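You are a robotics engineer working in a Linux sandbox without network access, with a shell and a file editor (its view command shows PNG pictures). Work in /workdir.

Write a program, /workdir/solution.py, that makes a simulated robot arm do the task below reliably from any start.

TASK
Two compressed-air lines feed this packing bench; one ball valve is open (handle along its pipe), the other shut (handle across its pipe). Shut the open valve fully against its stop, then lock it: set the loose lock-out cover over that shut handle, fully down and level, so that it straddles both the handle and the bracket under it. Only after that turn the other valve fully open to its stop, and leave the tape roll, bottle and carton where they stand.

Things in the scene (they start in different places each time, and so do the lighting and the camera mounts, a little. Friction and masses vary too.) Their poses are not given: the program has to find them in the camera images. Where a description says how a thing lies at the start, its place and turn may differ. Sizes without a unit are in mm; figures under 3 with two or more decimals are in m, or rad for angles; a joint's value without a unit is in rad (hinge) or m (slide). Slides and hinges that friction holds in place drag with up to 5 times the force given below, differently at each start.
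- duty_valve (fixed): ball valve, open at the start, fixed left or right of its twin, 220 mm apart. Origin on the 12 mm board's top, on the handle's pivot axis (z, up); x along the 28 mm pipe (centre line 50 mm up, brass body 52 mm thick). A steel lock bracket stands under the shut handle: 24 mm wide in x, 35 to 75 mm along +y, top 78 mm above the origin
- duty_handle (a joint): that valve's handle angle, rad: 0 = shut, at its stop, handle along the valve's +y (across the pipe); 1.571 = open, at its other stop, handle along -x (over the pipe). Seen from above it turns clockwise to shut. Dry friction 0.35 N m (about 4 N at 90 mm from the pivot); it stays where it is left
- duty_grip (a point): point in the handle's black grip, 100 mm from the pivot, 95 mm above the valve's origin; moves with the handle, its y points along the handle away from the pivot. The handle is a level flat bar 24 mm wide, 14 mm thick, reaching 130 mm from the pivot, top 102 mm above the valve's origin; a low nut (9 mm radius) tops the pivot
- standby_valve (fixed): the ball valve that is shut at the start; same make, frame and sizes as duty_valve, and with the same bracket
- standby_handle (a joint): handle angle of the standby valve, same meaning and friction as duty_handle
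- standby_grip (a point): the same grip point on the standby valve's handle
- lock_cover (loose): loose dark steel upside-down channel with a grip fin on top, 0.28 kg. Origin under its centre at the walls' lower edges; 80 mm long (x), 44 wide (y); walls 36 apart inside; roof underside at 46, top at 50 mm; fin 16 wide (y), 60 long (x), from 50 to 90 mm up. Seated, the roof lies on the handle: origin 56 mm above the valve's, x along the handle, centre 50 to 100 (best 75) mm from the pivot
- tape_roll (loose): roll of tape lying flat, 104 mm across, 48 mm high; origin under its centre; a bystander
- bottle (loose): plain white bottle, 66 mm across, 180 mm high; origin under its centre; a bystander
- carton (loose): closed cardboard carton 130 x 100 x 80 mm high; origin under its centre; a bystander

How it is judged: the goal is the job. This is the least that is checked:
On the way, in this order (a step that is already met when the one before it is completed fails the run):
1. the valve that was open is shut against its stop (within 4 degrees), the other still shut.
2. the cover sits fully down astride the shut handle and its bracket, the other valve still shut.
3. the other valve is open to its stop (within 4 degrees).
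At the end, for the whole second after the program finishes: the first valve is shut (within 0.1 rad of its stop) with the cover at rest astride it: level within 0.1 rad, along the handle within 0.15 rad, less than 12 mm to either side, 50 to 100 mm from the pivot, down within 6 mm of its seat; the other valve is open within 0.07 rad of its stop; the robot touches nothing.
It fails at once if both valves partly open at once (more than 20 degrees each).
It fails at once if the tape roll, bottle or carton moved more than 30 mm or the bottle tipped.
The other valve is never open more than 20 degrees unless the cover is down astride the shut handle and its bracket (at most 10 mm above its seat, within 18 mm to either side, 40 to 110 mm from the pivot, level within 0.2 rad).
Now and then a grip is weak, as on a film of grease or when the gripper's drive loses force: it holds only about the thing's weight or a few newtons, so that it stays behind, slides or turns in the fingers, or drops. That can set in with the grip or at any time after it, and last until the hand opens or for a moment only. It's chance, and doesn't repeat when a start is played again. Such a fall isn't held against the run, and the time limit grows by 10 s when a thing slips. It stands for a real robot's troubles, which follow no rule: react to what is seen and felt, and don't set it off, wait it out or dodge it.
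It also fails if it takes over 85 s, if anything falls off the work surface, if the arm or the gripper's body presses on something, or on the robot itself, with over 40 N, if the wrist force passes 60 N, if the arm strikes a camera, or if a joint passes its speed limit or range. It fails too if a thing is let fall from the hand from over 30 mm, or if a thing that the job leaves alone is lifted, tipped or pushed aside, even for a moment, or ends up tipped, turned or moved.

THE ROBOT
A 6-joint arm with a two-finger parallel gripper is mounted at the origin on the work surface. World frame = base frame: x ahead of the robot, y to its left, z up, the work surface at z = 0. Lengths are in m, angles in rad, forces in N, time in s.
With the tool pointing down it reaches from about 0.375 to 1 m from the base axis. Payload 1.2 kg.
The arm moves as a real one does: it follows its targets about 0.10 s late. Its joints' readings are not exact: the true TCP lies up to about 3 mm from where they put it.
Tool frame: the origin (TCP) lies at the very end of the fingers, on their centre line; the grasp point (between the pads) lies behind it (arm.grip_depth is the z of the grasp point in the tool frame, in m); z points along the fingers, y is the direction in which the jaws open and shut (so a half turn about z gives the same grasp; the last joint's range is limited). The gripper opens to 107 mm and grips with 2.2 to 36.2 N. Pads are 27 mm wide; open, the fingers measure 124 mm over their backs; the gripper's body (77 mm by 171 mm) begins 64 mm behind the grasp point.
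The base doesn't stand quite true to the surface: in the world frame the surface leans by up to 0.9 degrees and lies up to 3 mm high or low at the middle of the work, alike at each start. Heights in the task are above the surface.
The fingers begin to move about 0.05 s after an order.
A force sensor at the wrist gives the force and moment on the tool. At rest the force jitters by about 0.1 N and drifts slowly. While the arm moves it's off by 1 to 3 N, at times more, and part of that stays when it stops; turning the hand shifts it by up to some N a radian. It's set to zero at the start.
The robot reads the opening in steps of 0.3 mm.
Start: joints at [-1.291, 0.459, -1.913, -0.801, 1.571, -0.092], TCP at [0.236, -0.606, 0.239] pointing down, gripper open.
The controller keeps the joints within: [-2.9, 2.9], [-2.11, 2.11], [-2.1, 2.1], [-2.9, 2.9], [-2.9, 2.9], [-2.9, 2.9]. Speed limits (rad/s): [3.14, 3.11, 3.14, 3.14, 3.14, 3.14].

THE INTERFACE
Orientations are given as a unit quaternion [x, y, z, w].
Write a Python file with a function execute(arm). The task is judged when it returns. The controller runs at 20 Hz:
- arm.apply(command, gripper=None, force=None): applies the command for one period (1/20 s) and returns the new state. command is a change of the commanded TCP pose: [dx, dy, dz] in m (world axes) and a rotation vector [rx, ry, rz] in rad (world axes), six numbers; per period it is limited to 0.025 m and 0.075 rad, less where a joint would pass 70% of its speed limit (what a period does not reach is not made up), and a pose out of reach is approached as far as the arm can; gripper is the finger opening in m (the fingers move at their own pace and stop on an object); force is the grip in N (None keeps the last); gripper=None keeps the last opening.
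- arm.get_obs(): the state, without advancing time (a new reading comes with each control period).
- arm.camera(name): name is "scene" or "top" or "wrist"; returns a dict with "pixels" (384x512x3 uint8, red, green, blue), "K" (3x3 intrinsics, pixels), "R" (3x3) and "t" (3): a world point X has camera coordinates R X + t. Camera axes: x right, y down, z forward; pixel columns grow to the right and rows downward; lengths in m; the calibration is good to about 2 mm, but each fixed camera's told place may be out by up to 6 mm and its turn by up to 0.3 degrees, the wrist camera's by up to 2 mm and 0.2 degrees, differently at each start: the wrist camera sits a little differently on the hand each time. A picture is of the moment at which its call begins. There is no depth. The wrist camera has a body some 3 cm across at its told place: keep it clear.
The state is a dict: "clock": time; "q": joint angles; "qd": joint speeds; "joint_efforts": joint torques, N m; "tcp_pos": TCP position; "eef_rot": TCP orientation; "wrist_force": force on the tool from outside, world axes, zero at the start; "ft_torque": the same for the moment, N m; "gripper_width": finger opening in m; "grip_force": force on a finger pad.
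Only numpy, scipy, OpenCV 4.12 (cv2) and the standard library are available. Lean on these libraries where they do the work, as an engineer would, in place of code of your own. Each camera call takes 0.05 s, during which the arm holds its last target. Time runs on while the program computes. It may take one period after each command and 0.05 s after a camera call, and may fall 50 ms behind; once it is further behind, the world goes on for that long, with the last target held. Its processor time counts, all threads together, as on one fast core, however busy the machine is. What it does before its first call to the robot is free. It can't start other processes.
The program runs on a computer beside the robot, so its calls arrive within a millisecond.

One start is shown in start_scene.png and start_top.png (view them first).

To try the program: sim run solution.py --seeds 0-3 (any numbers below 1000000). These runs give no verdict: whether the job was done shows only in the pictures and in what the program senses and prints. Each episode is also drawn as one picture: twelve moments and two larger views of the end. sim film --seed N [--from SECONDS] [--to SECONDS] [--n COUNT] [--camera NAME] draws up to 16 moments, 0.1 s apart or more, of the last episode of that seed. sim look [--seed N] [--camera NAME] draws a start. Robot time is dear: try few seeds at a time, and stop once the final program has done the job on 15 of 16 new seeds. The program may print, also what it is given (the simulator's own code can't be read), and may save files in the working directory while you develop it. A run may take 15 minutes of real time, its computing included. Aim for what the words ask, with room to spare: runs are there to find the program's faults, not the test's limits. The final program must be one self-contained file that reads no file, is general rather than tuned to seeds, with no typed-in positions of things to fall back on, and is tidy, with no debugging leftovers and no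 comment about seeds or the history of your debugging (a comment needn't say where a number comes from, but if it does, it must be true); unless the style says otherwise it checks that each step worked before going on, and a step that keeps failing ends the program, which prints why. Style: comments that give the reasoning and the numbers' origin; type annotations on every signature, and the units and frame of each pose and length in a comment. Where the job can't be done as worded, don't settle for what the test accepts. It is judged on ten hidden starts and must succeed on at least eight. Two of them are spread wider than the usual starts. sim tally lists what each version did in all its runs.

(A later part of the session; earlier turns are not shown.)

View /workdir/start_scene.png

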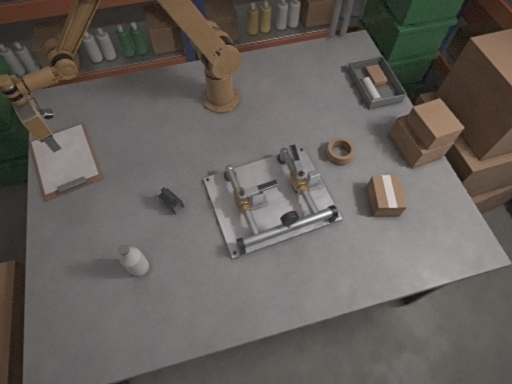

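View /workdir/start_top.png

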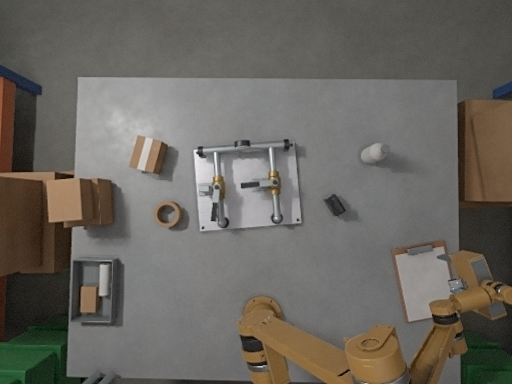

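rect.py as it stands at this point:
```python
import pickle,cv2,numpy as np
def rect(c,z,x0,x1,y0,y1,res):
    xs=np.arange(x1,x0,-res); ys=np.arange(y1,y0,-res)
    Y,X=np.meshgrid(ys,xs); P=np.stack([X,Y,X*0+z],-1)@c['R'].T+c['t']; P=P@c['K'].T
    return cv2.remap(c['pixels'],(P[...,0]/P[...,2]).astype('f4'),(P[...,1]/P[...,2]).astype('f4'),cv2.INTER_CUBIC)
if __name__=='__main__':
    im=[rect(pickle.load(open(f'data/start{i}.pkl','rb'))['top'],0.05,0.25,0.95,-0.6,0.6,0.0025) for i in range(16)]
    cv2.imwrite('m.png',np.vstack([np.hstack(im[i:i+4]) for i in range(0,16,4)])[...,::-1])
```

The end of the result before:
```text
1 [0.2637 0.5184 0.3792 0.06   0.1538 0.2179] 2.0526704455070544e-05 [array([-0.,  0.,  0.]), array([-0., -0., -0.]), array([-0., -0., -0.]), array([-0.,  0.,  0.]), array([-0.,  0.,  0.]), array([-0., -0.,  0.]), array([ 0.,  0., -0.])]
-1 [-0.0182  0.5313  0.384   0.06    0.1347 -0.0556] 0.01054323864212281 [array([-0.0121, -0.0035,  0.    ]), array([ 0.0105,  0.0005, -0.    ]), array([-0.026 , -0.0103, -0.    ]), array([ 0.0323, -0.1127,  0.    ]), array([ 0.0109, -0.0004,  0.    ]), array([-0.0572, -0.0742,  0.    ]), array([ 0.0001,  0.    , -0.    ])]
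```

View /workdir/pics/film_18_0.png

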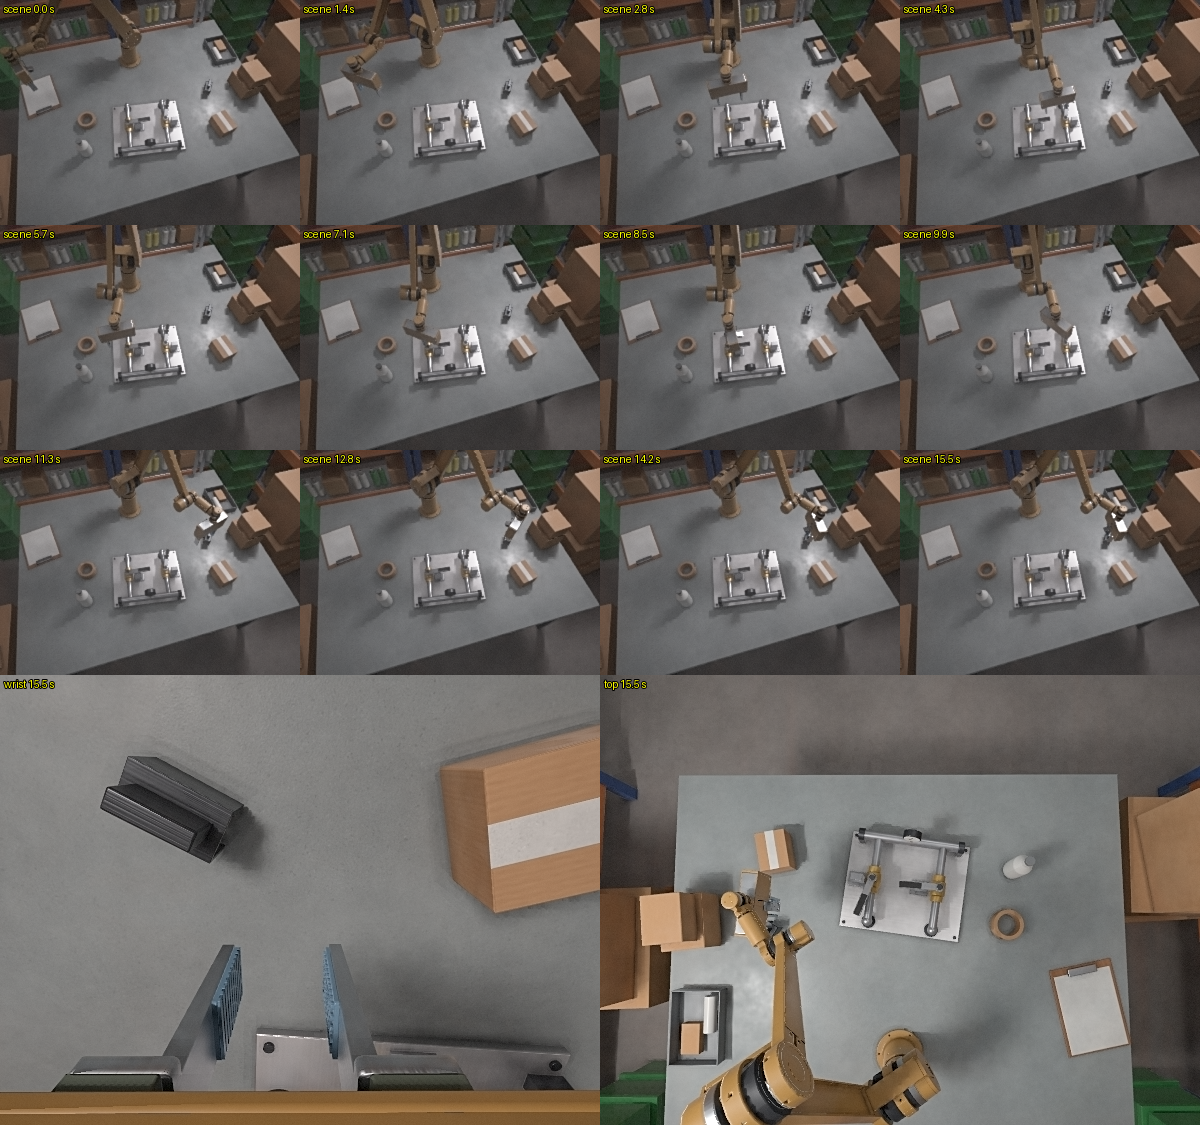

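```bash
cd /workdir; cat > probe3.py <<'E'
import numpy as np, pickle, time, os
from scipy.spatial.transform import Rotation as Rot
def fk(q):
    d1,a2,a3,d4,d5,d6=.2637,.5184,.3792,.06,.1538,.2179
    R1=Rot.from_euler('z',q[0]);R2=R1*Rot.from_euler('y',q[1]);R3=R2*Rot.from_euler('y',-q[2]);R4=R3*Rot.from_euler('y',q[3])
    R6=R4*Rot.from_euler('z',(q[4]-np.pi/2))*Rot.from_euler('y',np.pi/2)*Rot.from_euler('z',q[5]+np.pi)
    return np.array([0,0,d1])+R2.apply([0,0,a2])+R3.apply([0,0,a3])+R4.apply([0,d4,d5])+R6.apply([0,0,d6]),R6
def execute(arm):
    np.set_printoptions(precision=3,suppress=True,linewidth=200)
    d=[]
    def go(q1,T,log=0):
        q0=arm.get_obs()['q'].copy();q1=np.array(q1);n=int(T*20);p,R=fk(q0)
        for i in range(1,n+1):
            u=i/n;s=u*u*(3-2*u);q=q0+(q1-q0)*s;p2,R2=fk(q)
            o=arm.apply(np.r_[p2-p,(R2*R.inv()).as_rotvec()]);p,R=p2,R2
            if log and i%log==0: print(q,o['q']-q,o['joint_efforts'],o['wrist_force'])
        for i in range(6): o=arm.apply(np.zeros(6))
        print('end',o['clock'],o['q'],o['q']-q1,o['tcp_pos'],o['wrist_force'],o['joint_efforts'])
        d.append({'o':o,**{n:arm.camera(n) for n in ['wrist','top','scene']}})
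    go([-0.2,0.45,-1.6,4.712-2.05-0.4,-1.571,0],6,6)
    go([-0.2,0.6,-1.5,2.5,-1.571,0],1.5,6)
    go([-0.2,0.65,-1.3,2.7,-1.571,0],1.5,6)
    go([-0.2,0.8,-1.05,2.86,-1.571,0],2,4)
    pickle.dump(d,open('data/flip0.pkl','wb'))
E
sim run probe3.py --seeds 0; python3 -c "
import pickle,cv2,numpy as np
d=pickle.load(open('data/flip0.pkl','rb'))
im=[cv2.resize(x[n]['pixels'][:,100:420],None,fx=1.5,fy=1.5,interpolation=cv2.INTER_CUBIC) for n in ['scene','top'] for x in d]
cv2.imwrite('m2.png',np.vstack([np.hstack(im[:4]),np.hstack(im[4:])])[...,::-1])"
```

View /workdir/m2.png

```text
seed 0: ran (14.1 s)
  peaks (forces smoothed over 0.04 s; joint_speed as a share of its limit): {'wrist_N': 0.48, 'joint_speed': 0.35}
  printed:
    [-1.283  0.458 -1.911 -0.778  1.548 -0.092] [-0.004  0.    -0.001 -0.011  0.011 -0.001] [  1.415 -23.312   8.883  -1.591  -0.109   0.104] [-0.422 -0.233  0.198]
    [-1.261  0.458 -1.904 -0.714  1.483 -0.09 ] [-0.008  0.    -0.002 -0.023  0.023 -0.001] [  1.293 -23.267   8.867  -1.616  -0.11    0.107] [-0.594 -0.101 -0.137]
    [-1.225  0.458 -1.894 -0.614  1.38  -0.087] [-0.012  0.    -0.003 -0.034  0.034 -0.001] [  1.286 -23.325   8.856  -1.477  -0.268   0.096] [-0.693 -0.302 -0.121]
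    [-1.178  0.458 -1.88  -0.482  1.244 -0.083] [-0.015 -0.    -0.004 -0.043  0.044 -0.002] [  1.271 -23.293   8.802  -1.41   -0.381   0.076] [ 0.129  0.825 -0.072]
    [-1.121  0.457 -1.864 -0.322  1.08  -0.078] [-0.018 -0.    -0.005 -0.051  0.052 -0.002] [  1.24  -23.242   8.777  -1.224  -0.438   0.085] [-0.592  0.822  0.318]
    [-1.056  0.457 -1.845 -0.139  0.892 -0.072] [-0.02  -0.    -0.006 -0.058  0.059 -0.002] [  1.137 -23.135   8.675  -0.993  -0.521   0.08 ] [-1.73   0.356  0.418]
    [-0.984  0.456 -1.825  0.063  0.686 -0.066] [-0.022 -0.    -0.007 -0.063  0.064 -0.003] [  1.182 -23.006   8.629  -0.802  -0.593   0.111] [-1.996 -0.059  1.609]
    [-0.907  0.456 -1.803  0.278  0.465 -0.06 ] [-0.024 -0.    -0.007 -0.068  0.068 -0.003] [  1.132 -22.953   8.471  -0.516  -0.543   0.121] [-2.157 -0.537  0.839]
    [-0.827  0.455 -1.78   0.502  0.235 -0.053] [-0.025 -0.    -0.008 -0.071  0.07  -0.004] [  1.064 -22.832   8.427  -0.346  -0.407   0.09 ] [-2.637 -0.313  1.229]
    [-0.746  0.454 -1.756  0.731 -0.    -0.046] [-0.025 -0.002 -0.012 -0.086  0.071 -0.015] [  1.178 -25.965   7.012  -0.618  -0.318  -0.094] [-3.363 -3.32   3.21 ]
    [-0.664  0.454 -1.733  0.96  -0.235 -0.039] [-0.025 -0.002 -0.007 -0.07   0.071 -0.003] [  1.    -18.848   8.21    0.103  -0.14    0.077] [-2.294 -3.187  2.742]
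    [-0.584  0.453 -1.71   1.184 -0.465 -0.033] [-0.024 -0.001 -0.006 -0.067  0.069 -0.002] [  0.967 -20.271   8.103   0.251  -0.006   0.043] [-2.8   -3.37   1.985]
    [-0.508  0.452 -1.688  1.399 -0.686 -0.026] [-0.023 -0.    -0.006 -0.064  0.066 -0.002] [  0.91  -21.513   8.03    0.489   0.115   0.051] [-1.115 -4.815  2.171]
    [-0.436  0.452 -1.668  1.601 -0.892 -0.02 ] [-0.021  0.    -0.005 -0.06   0.061 -0.002] [  0.931 -22.529   7.809   0.779   0.242   0.132] [ 0.206 -5.815  4.066]
    [-0.371  0.451 -1.649  1.784 -1.08  -0.014] [-0.019  0.    -0.005 -0.054  0.055 -0.002] [  0.858 -22.142   7.728   0.995   0.185   0.09 ] [ 0.07  -5.192  2.089]
    [-0.314  0.451 -1.633  1.944 -1.244 -0.01 ] [-0.016  0.    -0.004 -0.046  0.047 -0.001] [  0.837 -21.991   7.519   1.209   0.129   0.17 ] [ 0.125 -5.938  1.729]
    [-0.266  0.451 -1.619  2.076 -1.38  -0.006] [-0.013  0.    -0.003 -0.038  0.038 -0.001] [  0.712 -21.793   7.399   1.328   0.052   0.09 ] [-0.134 -5.262  0.809]
    [-0.231  0.45  -1.609  2.176 -1.483 -0.003] [-0.009  0.    -0.002 -0.027  0.028 -0.001] [  0.694 -21.592   7.294   1.485  -0.044   0.085] [ 0.739 -4.845  0.398]
    [-0.208  0.45  -1.602  2.24  -1.548 -0.001] [-0.005  0.    -0.001 -0.015  0.016 -0.   ] [  0.601 -21.536   7.203   1.613  -0.035   0.112] [ 1.55  -5.765  1.54 ]
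    [-0.2    0.45  -1.6    2.262 -1.571  0.   ] [-0.001  0.     0.    -0.002  0.003 -0.   ] [  0.628 -21.519   7.203   1.624  -0.021   0.047] [ 2.069 -5.077  1.412]
    end 6.3 [-0.2    0.45  -1.599  2.262 -1.571  0.   ] [-0.     0.     0.001  0.    -0.     0.   ] [ 0.507 -0.042  0.295] [ 1.624 -5.325  0.83 ] [  0.987 -21.453   7.187   1.746  -0.108   0.118]
    [-0.2    0.466 -1.589  2.287 -1.571  0.   ] [ 0.    -0.009 -0.005 -0.011 -0.     0.   ] [  1.118 -13.837   7.342   1.762  -0.109   0.11 ] [ 1.635 -5.36   1.119]
    [-0.2    0.503 -1.564  2.346 -1.571  0.   ] [ 0.    -0.012 -0.008 -0.02  -0.     0.   ] [  1.108 -16.595   7.154   1.875  -0.05    0.105] [ 1.645 -5.873  1.126]
    [-0.2    0.547 -1.535  2.416 -1.571  0.   ] [ 0.    -0.013 -0.009 -0.021 -0.     0.   ] [  1.133 -18.542   6.923   2.001  -0.003   0.075] [ 2.155 -5.591  0.977]
    [-0.2    0.584 -1.51   2.475 -1.571  0.   ] [ 0.    -0.009 -0.007 -0.016 -0.     0.   ] [  1.113 -20.633   6.582   2.039  -0.048   0.095] [ 1.587 -5.561  0.231]
    [-0.2    0.6   -1.5    2.5   -1.571  0.   ] [ 0.    -0.002 -0.001 -0.003 -0.     0.   ] [  1.244 -22.449   6.491   2.024  -0.007   0.008] [ 1.872 -5.335  0.286]
    end 8.25 [-0.2    0.6   -1.5    2.5   -1.571  0.   ] [ 0. -0. -0. -0. -0.  0.] [ 0.494 -0.039  0.266] [ 1.906 -5.461  0.429] [  1.13  -21.77    6.626   2.09    0.074   0.085]
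    [-0.2    0.605 -1.479  2.521 -1.571  0.   ] [ 0.    -0.003 -0.01  -0.009  0.     0.   ] [  1.079 -18.972   7.101   2.107   0.043   0.023] [ 1.619 -5.723  0.293]
    [-0.2    0.618 -1.43   2.57  -1.571  0.   ] [ 0.    -0.004 -0.016 -0.016 -0.     0.   ] [  0.89  -20.108   7.058   2.15    0.044  -0.002] [ 1.488 -5.967  0.583]
    [-0.2    0.632 -1.37   2.63  -1.571  0.   ] [ 0.    -0.004 -0.017 -0.018 -0.     0.   ] [  0.693 -20.864   6.949   2.089   0.096  -0.104] [ 1.684 -5.703 -0.073]
    [-0.2    0.645 -1.321  2.679 -1.571  0.   ] [ 0.    -0.003 -0.013 -0.013  0.     0.   ] [  0.448 -21.743   6.894   2.078   0.094  -0.072] [ 2.22 -5.88  0.8 ]
    [-0.2    0.65  -1.3    2.7   -1.571  0.   ] [ 0.    -0.001 -0.003 -0.003  0.    -0.   ] [  0.094 -22.365   6.71    2.066   0.119  -0.076] [ 1.546 -5.429  0.199]
    end 10.2 [-0.2    0.65  -1.3    2.7   -1.571 -0.   ] [ 0. -0. -0. -0.  0. -0.] [ 0.527 -0.046  0.309] [ 1.633 -5.701  0.315] [ -0.15  -22.107   7.181   2.049   0.063  -0.108]
    [-0.2    0.654 -1.293  2.704 -1.571 -0.   ] [ 0.    -0.003 -0.004 -0.003  0.    -0.   ] [ -0.513 -19.876   7.47    2.142   0.079  -0.151] [ 1.686 -5.558  0.388]
    [-0.2    0.666 -1.274  2.717 -1.571 -0.   ] [ 0.    -0.006 -0.009 -0.006  0.    -0.   ] [ -0.709 -20.665   7.497   2.151   0.1    -0.06 ] [ 1.431 -5.779  0.539]
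    [-0.2    0.682 -1.246  2.735 -1.571 -0.   ] [ 0.    -0.008 -0.013 -0.008  0.    -0.   ] [ -0.943 -21.313   7.417   2.135   0.122  -0.097] [ 2.012 -5.647 -0.119]
    [-0.2    0.703 -1.212  2.756 -1.571 -0.   ] [ 0.    -0.009 -0.015 -0.01   0.    -0.   ] [ -1.019 -21.968   7.401   2.171   0.069  -0.074] [ 1.19  -5.461 -0.309]
    [-0.2    0.725 -1.175  2.78  -1.571 -0.   ] [-0.    -0.01  -0.017 -0.011  0.    -0.   ] [ -1.027 -22.817   7.41    2.117   0.08   -0.09 ] [ 1.197 -5.5    0.005]
    [-0.2    0.747 -1.138  2.804 -1.571 -0.   ] [-0.    -0.01  -0.016 -0.011  0.    -0.   ] [ -1.03  -23.664   7.315   2.129   0.02   -0.09 ] [ 1.653 -5.337 -0.083]
    [-0.2    0.768 -1.104  2.825 -1.571 -0.   ] [-0.    -0.009 -0.015 -0.01   0.    -0.   ] [ -0.98  -24.472   7.292   2.157  -0.018  -0.095] [ 1.935 -6.109  0.074]
    [-0.2    0.784 -1.076  2.843 -1.571 -0.   ] [-0.    -0.007 -0.012 -0.008  0.    -0.   ] [ -0.974 -25.194   7.289   2.163   0.059  -0.121] [ 2.547 -5.685 -0.334]
    [-0.2    0.796 -1.057  2.856 -1.571 -0.   ] [-0.    -0.004 -0.007 -0.005  0.    -0.   ] [ -0.983 -25.936   7.306   2.162   0.007  -0.004] [ 2.148 -5.563 -0.191]
    [-0.2    0.8   -1.05   2.86  -1.571  0.   ] [-0.    -0.001 -0.002 -0.001  0.    -0.   ] [ -0.944 -26.485   7.1     2.151   0.012  -0.035] [ 1.764 -5.15  -0.125]
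    end 12.65 [-0.2    0.8   -1.05   2.86  -1.571 -0.   ] [-0. -0.  0.  0.  0. -0.] [ 0.583 -0.057  0.302] [ 1.627 -5.255  0.041] [ -0.994 -25.973   7.488   2.227   0.053   0.007]
seed 0 drawn, picture: /workdir/pics/film_19_0.png
1 run
```

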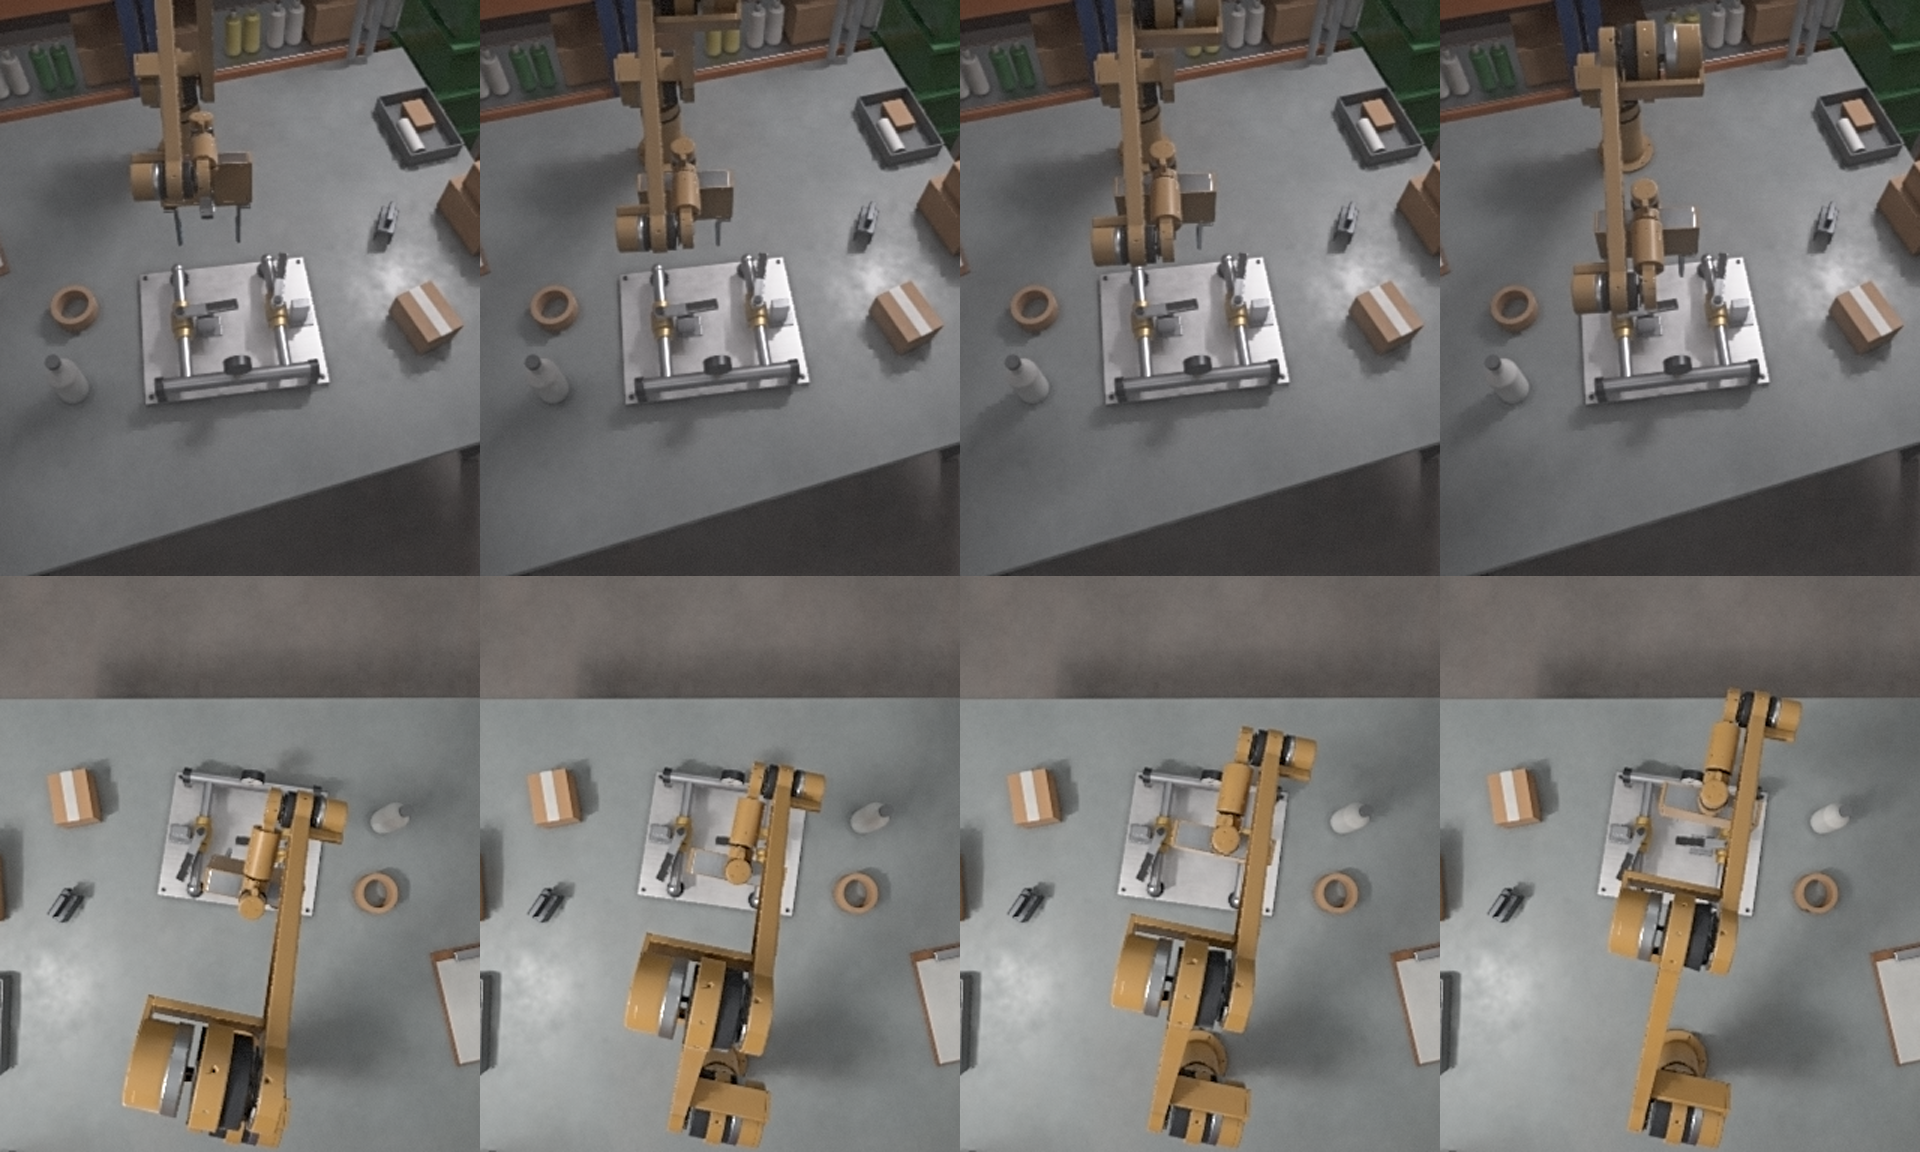

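```bash
cd /workdir; cat > t2.py <<'E'
import pickle,cv2,numpy as np
from scipy.spatial.transform import Rotation as Rot
np.set_printoptions(precision=4,suppress=True)
d=pickle.load(open('data/close0.pkl','rb'))
for x in d+pickle.load(open('data/flip0.pkl','rb')):
    c=x['wrist'];o=x['o'];Rt=Rot.from_quat(o['eef_rot']).as_matrix()
    print(Rt.T@(-c['R'].T@c['t']-o['tcp_pos']), Rot.from_matrix(Rt.T@c['R'].T).as_rotvec())
def tri(obs):
    A=np.zeros((3,3));b=np.zeros(3)
    for c,uv in obs:
        C=-c['R'].T@c['t'];r=c['R'].T@np.linalg.inv(c['K'])@np.r_[uv,1];r/=np.linalg.norm(r);M=np.eye(3)-np.outer(r,r);A+=M;b+=M@C
    return np.linalg.solve(A,b)
def P(i,u,v): return d[i]['wrist'],(np.array([u-717*(i%2),v-538*(i//2)])+.5)/1.4-.5
R=tri([P(0,390,194),P(1,1334,280),P(2,281,821),P(3,1136,743)]);L=tri([P(0,94,155),P(1,960,235)])
print(R,L,np.linalg.norm(R-L))
yaw=np.arctan2(*(L-R)[[1,0]])-np.pi/2;o=(R+L)/2;o[2]=0.012;B=Rot.from_euler('z',yaw).as_matrix();print(yaw,o)
def rect(c,z,res=0.0005):
    xs=np.arange(.25,-.22,-res); ys=np.arange(.25,-.25,-res)
    Y,X=np.meshgrid(ys,xs); P=(np.stack([X,Y,X*0+z],-1)@B.T+o)@c['R'].T+c['t']; P=P@c['K'].T
    im=cv2.remap(c['pixels'],(P[...,0]/P[...,2]).astype('f4'),(P[...,1]/P[...,2]).astype('f4'),cv2.INTER_CUBIC)
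    return im
cv2.imwrite('m.png',np.vstack([np.hstack([rect(d[i]['wrist'],z) for i in ii]) for z,ii in ((0,(0,3)),(0.05,(2,3)))])[...,::-1])
cv2.imwrite('m2.png',np.hstack([rect(d[i]['wrist'],.102) for i in (0,3)])[...,::-1])
print('gauge',B.T@(tri([P(3,870,900),(d[0]['scene'],(0,0))])-o))
f=pickle.load(open('data/flip0.pkl','rb'))[0]
cv2.imwrite('m3.png',np.hstack([cv2.resize(f[n]['pixels'],None,fx=2,fy=2,interpolation=cv2.INTER_CUBIC) for n in ('top','scene')])[...,::-1])
E
python3 t2.py
```

View /workdir/m.png

View /workdir/m2.png

View /workdir/m3.png

```text
[ 0.0836  0.0093 -0.159 ] [-0.2405 -0.2409  1.5574]
[ 0.0836  0.0094 -0.159 ] [-0.2406 -0.2409  1.5574]
[ 0.0836  0.0093 -0.159 ] [-0.2406 -0.2409  1.5574]
[ 0.0836  0.0093 -0.159 ] [-0.2406 -0.2409  1.5574]
[ 0.0836  0.0094 -0.159 ] [-0.2406 -0.2409  1.5574]
[ 0.0836  0.0094 -0.159 ] [-0.2406 -0.2409  1.5574]
[ 0.0836  0.0093 -0.159 ] [-0.2406 -0.2409  1.5574]
[ 0.0836  0.0093 -0.159 ] [-0.2406 -0.2409  1.5574]
[ 0.0836  0.0094 -0.159 ] [-0.2405 -0.2409  1.5574]
[ 0.0836  0.0094 -0.159 ] [-0.2405 -0.2409  1.5574]
[ 0.5584 -0.1297  0.1249] [0.588  0.0885 0.1269] 0.22020172939591548
-0.13477463208869378 [ 0.5732 -0.0206  0.012 ]
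gauge [-0.1547 -0.4629  0.7716]
```

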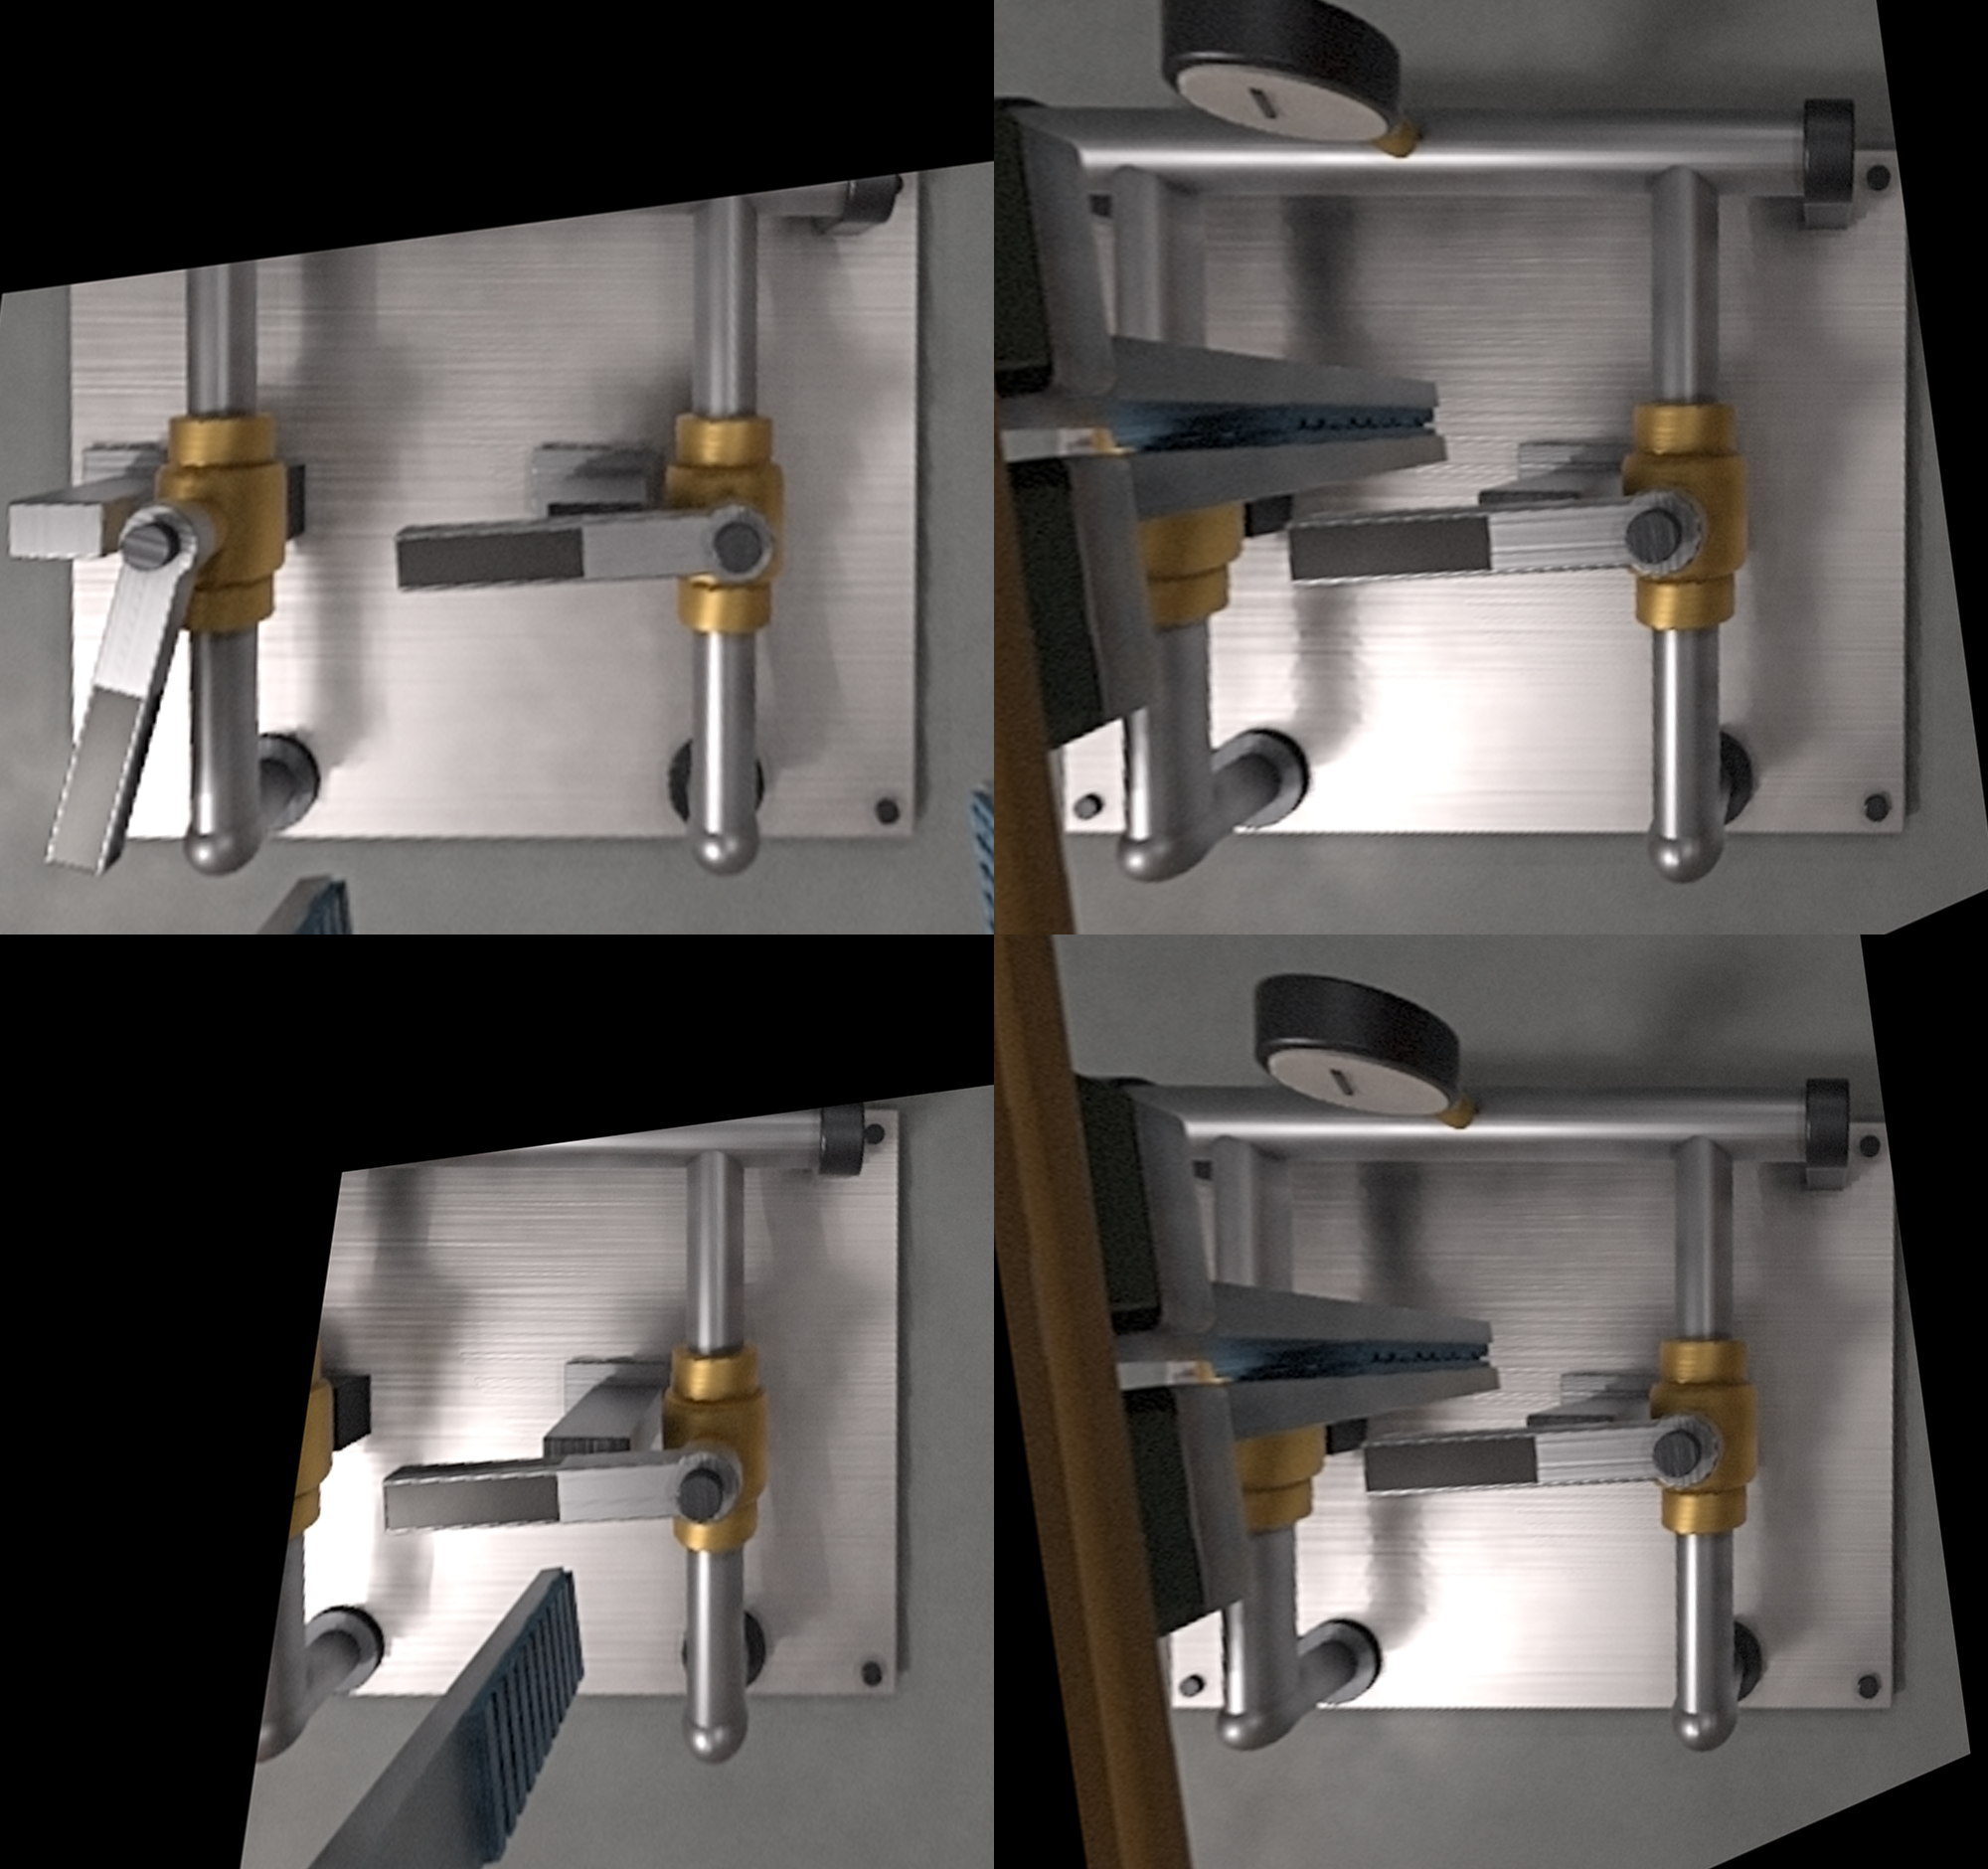

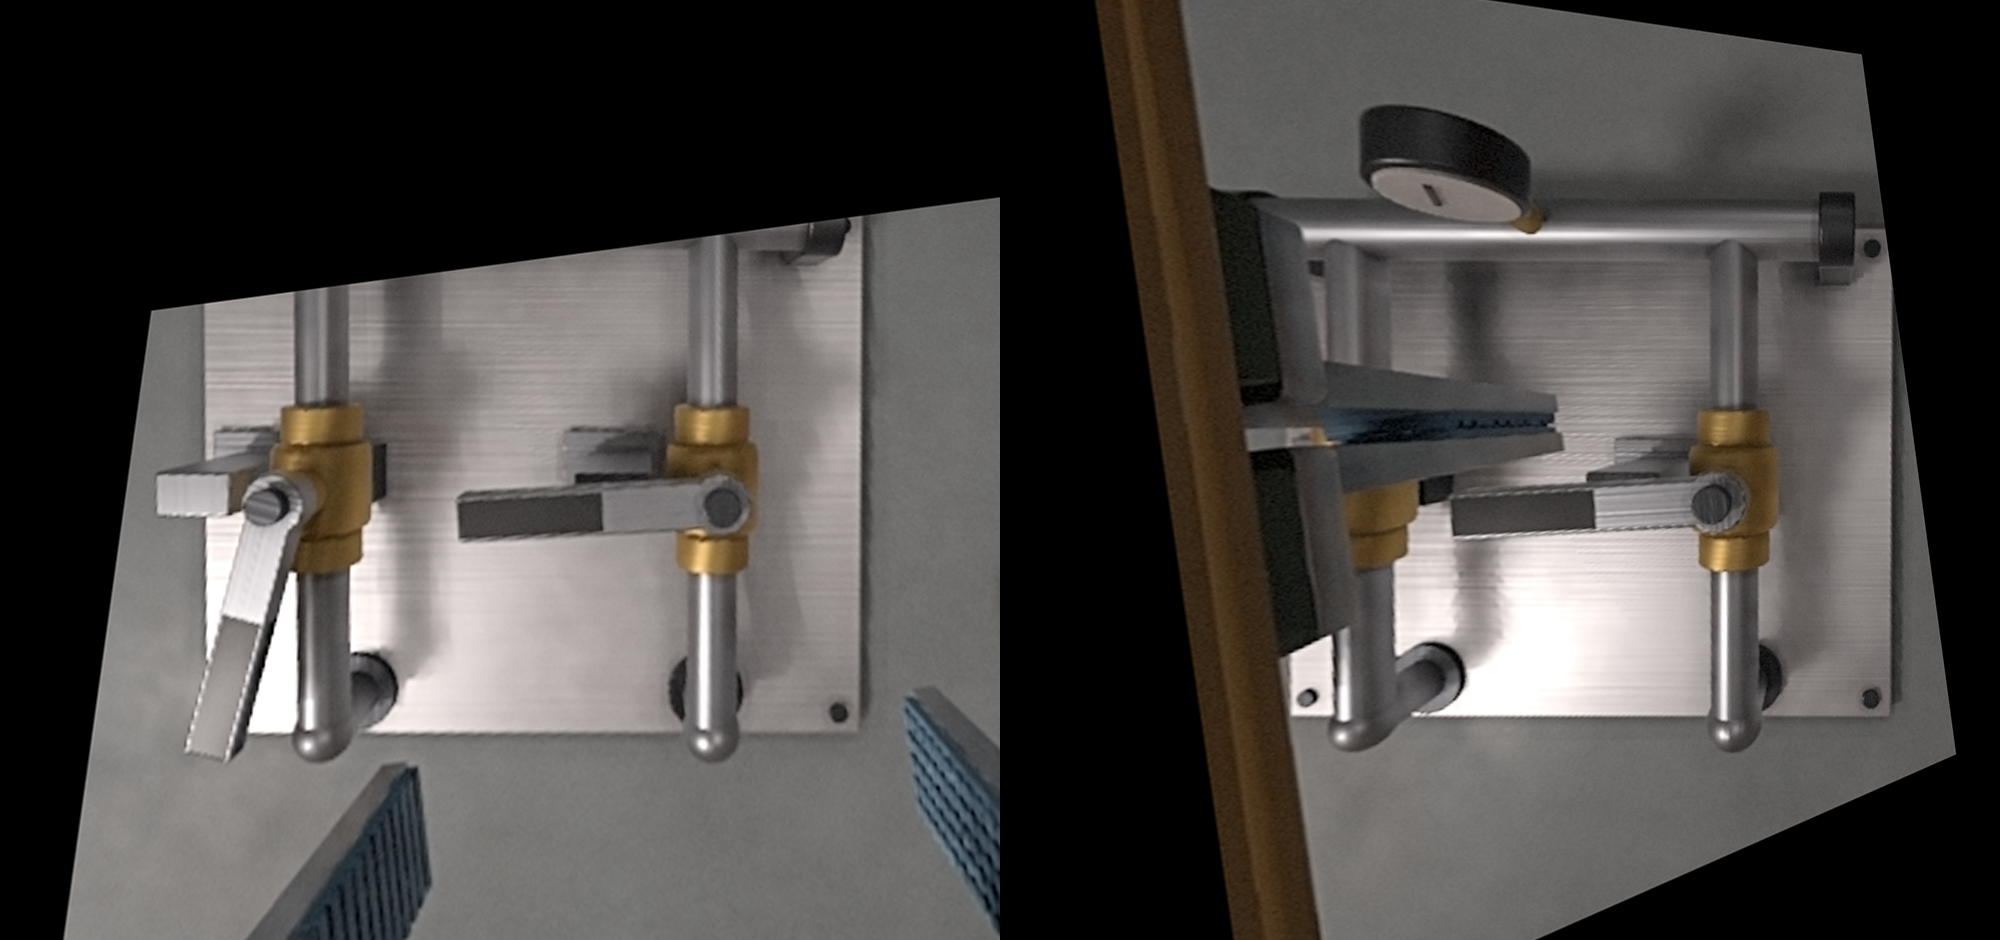

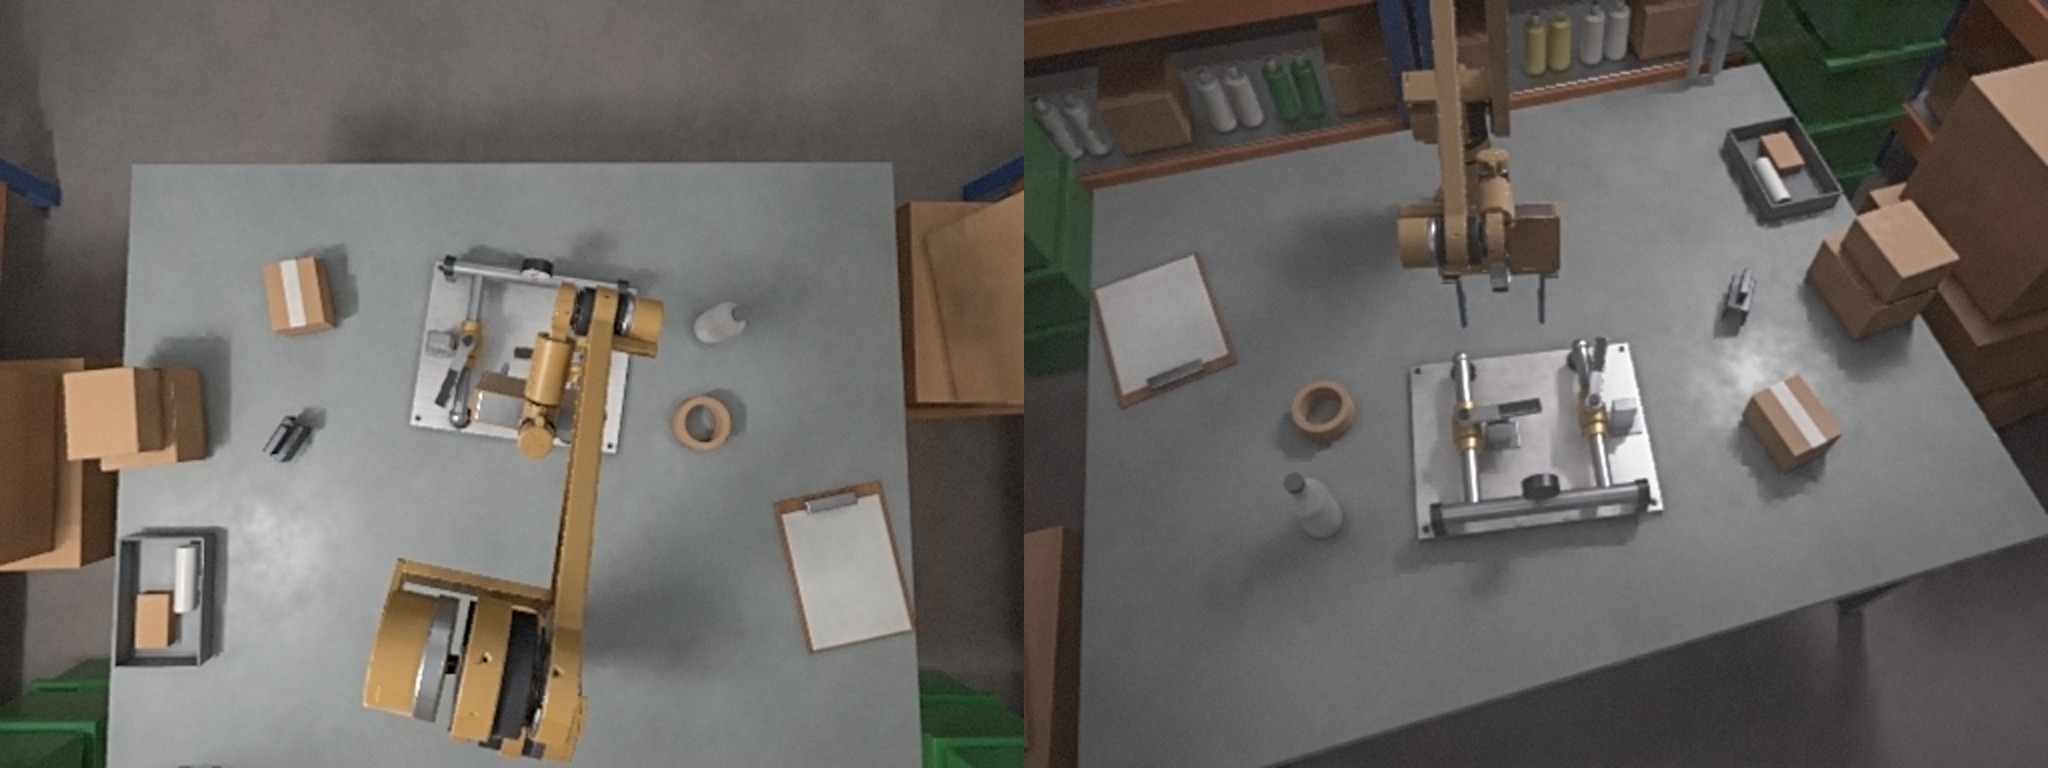

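```bash
cd /workdir; cat > t3.py <<'E'
exec(open('t2.py').read().split('def rect')[0].replace('print(','(lambda *a:0)('))
f=pickle.load(open('data/flip0.pkl','rb'))[0]
def T(a,b): return tri([(f['top'],(np.array(a)+.5)/2-.5),(f['scene'],(np.array(b)-[1024,0]+.5)/2-.5)])
print('stack',T((135,368),(1898,281)),T((138,457),(1851,221)),T((65,373),(1957,258)),'low',T((200,369),(1865,338)),T((160,370),(1865,313)))
print('cap',T((740,313),(1295,482)))
print('gauge',B.T@(T((537,265),(1541,482))-o), B.T@(tri([P(3,872,910),(f['top'],(268.5,137))])-o))
ims=[]
for i in range(8):
    s=pickle.load(open(f'data/start{i}.pkl','rb'))['scene']['pixels'];ims.append(s[100:330,60:460])
cv2.imwrite('m.png',cv2.resize(np.vstack([np.hstack(ims[i:i+2]) for i in range(0,8,2)]),None,fx=2,fy=2,interpolation=cv2.INTER_CUBIC)[...,::-1])
E
python3 t3.py
```

View /workdir/m.png

```text
stack [0.5386 0.6501 0.2008] [0.3864 0.6448 0.1882] [0.5297 0.7602 0.2153] low [0.5562 0.6331 0.0439] [0.5405 0.6391 0.1182]
cap [ 0.6286 -0.3955  0.1956]
gauge [ 0.1489 -0.0011  0.1682] [ 0.1355 -0.003   0.1452]
```

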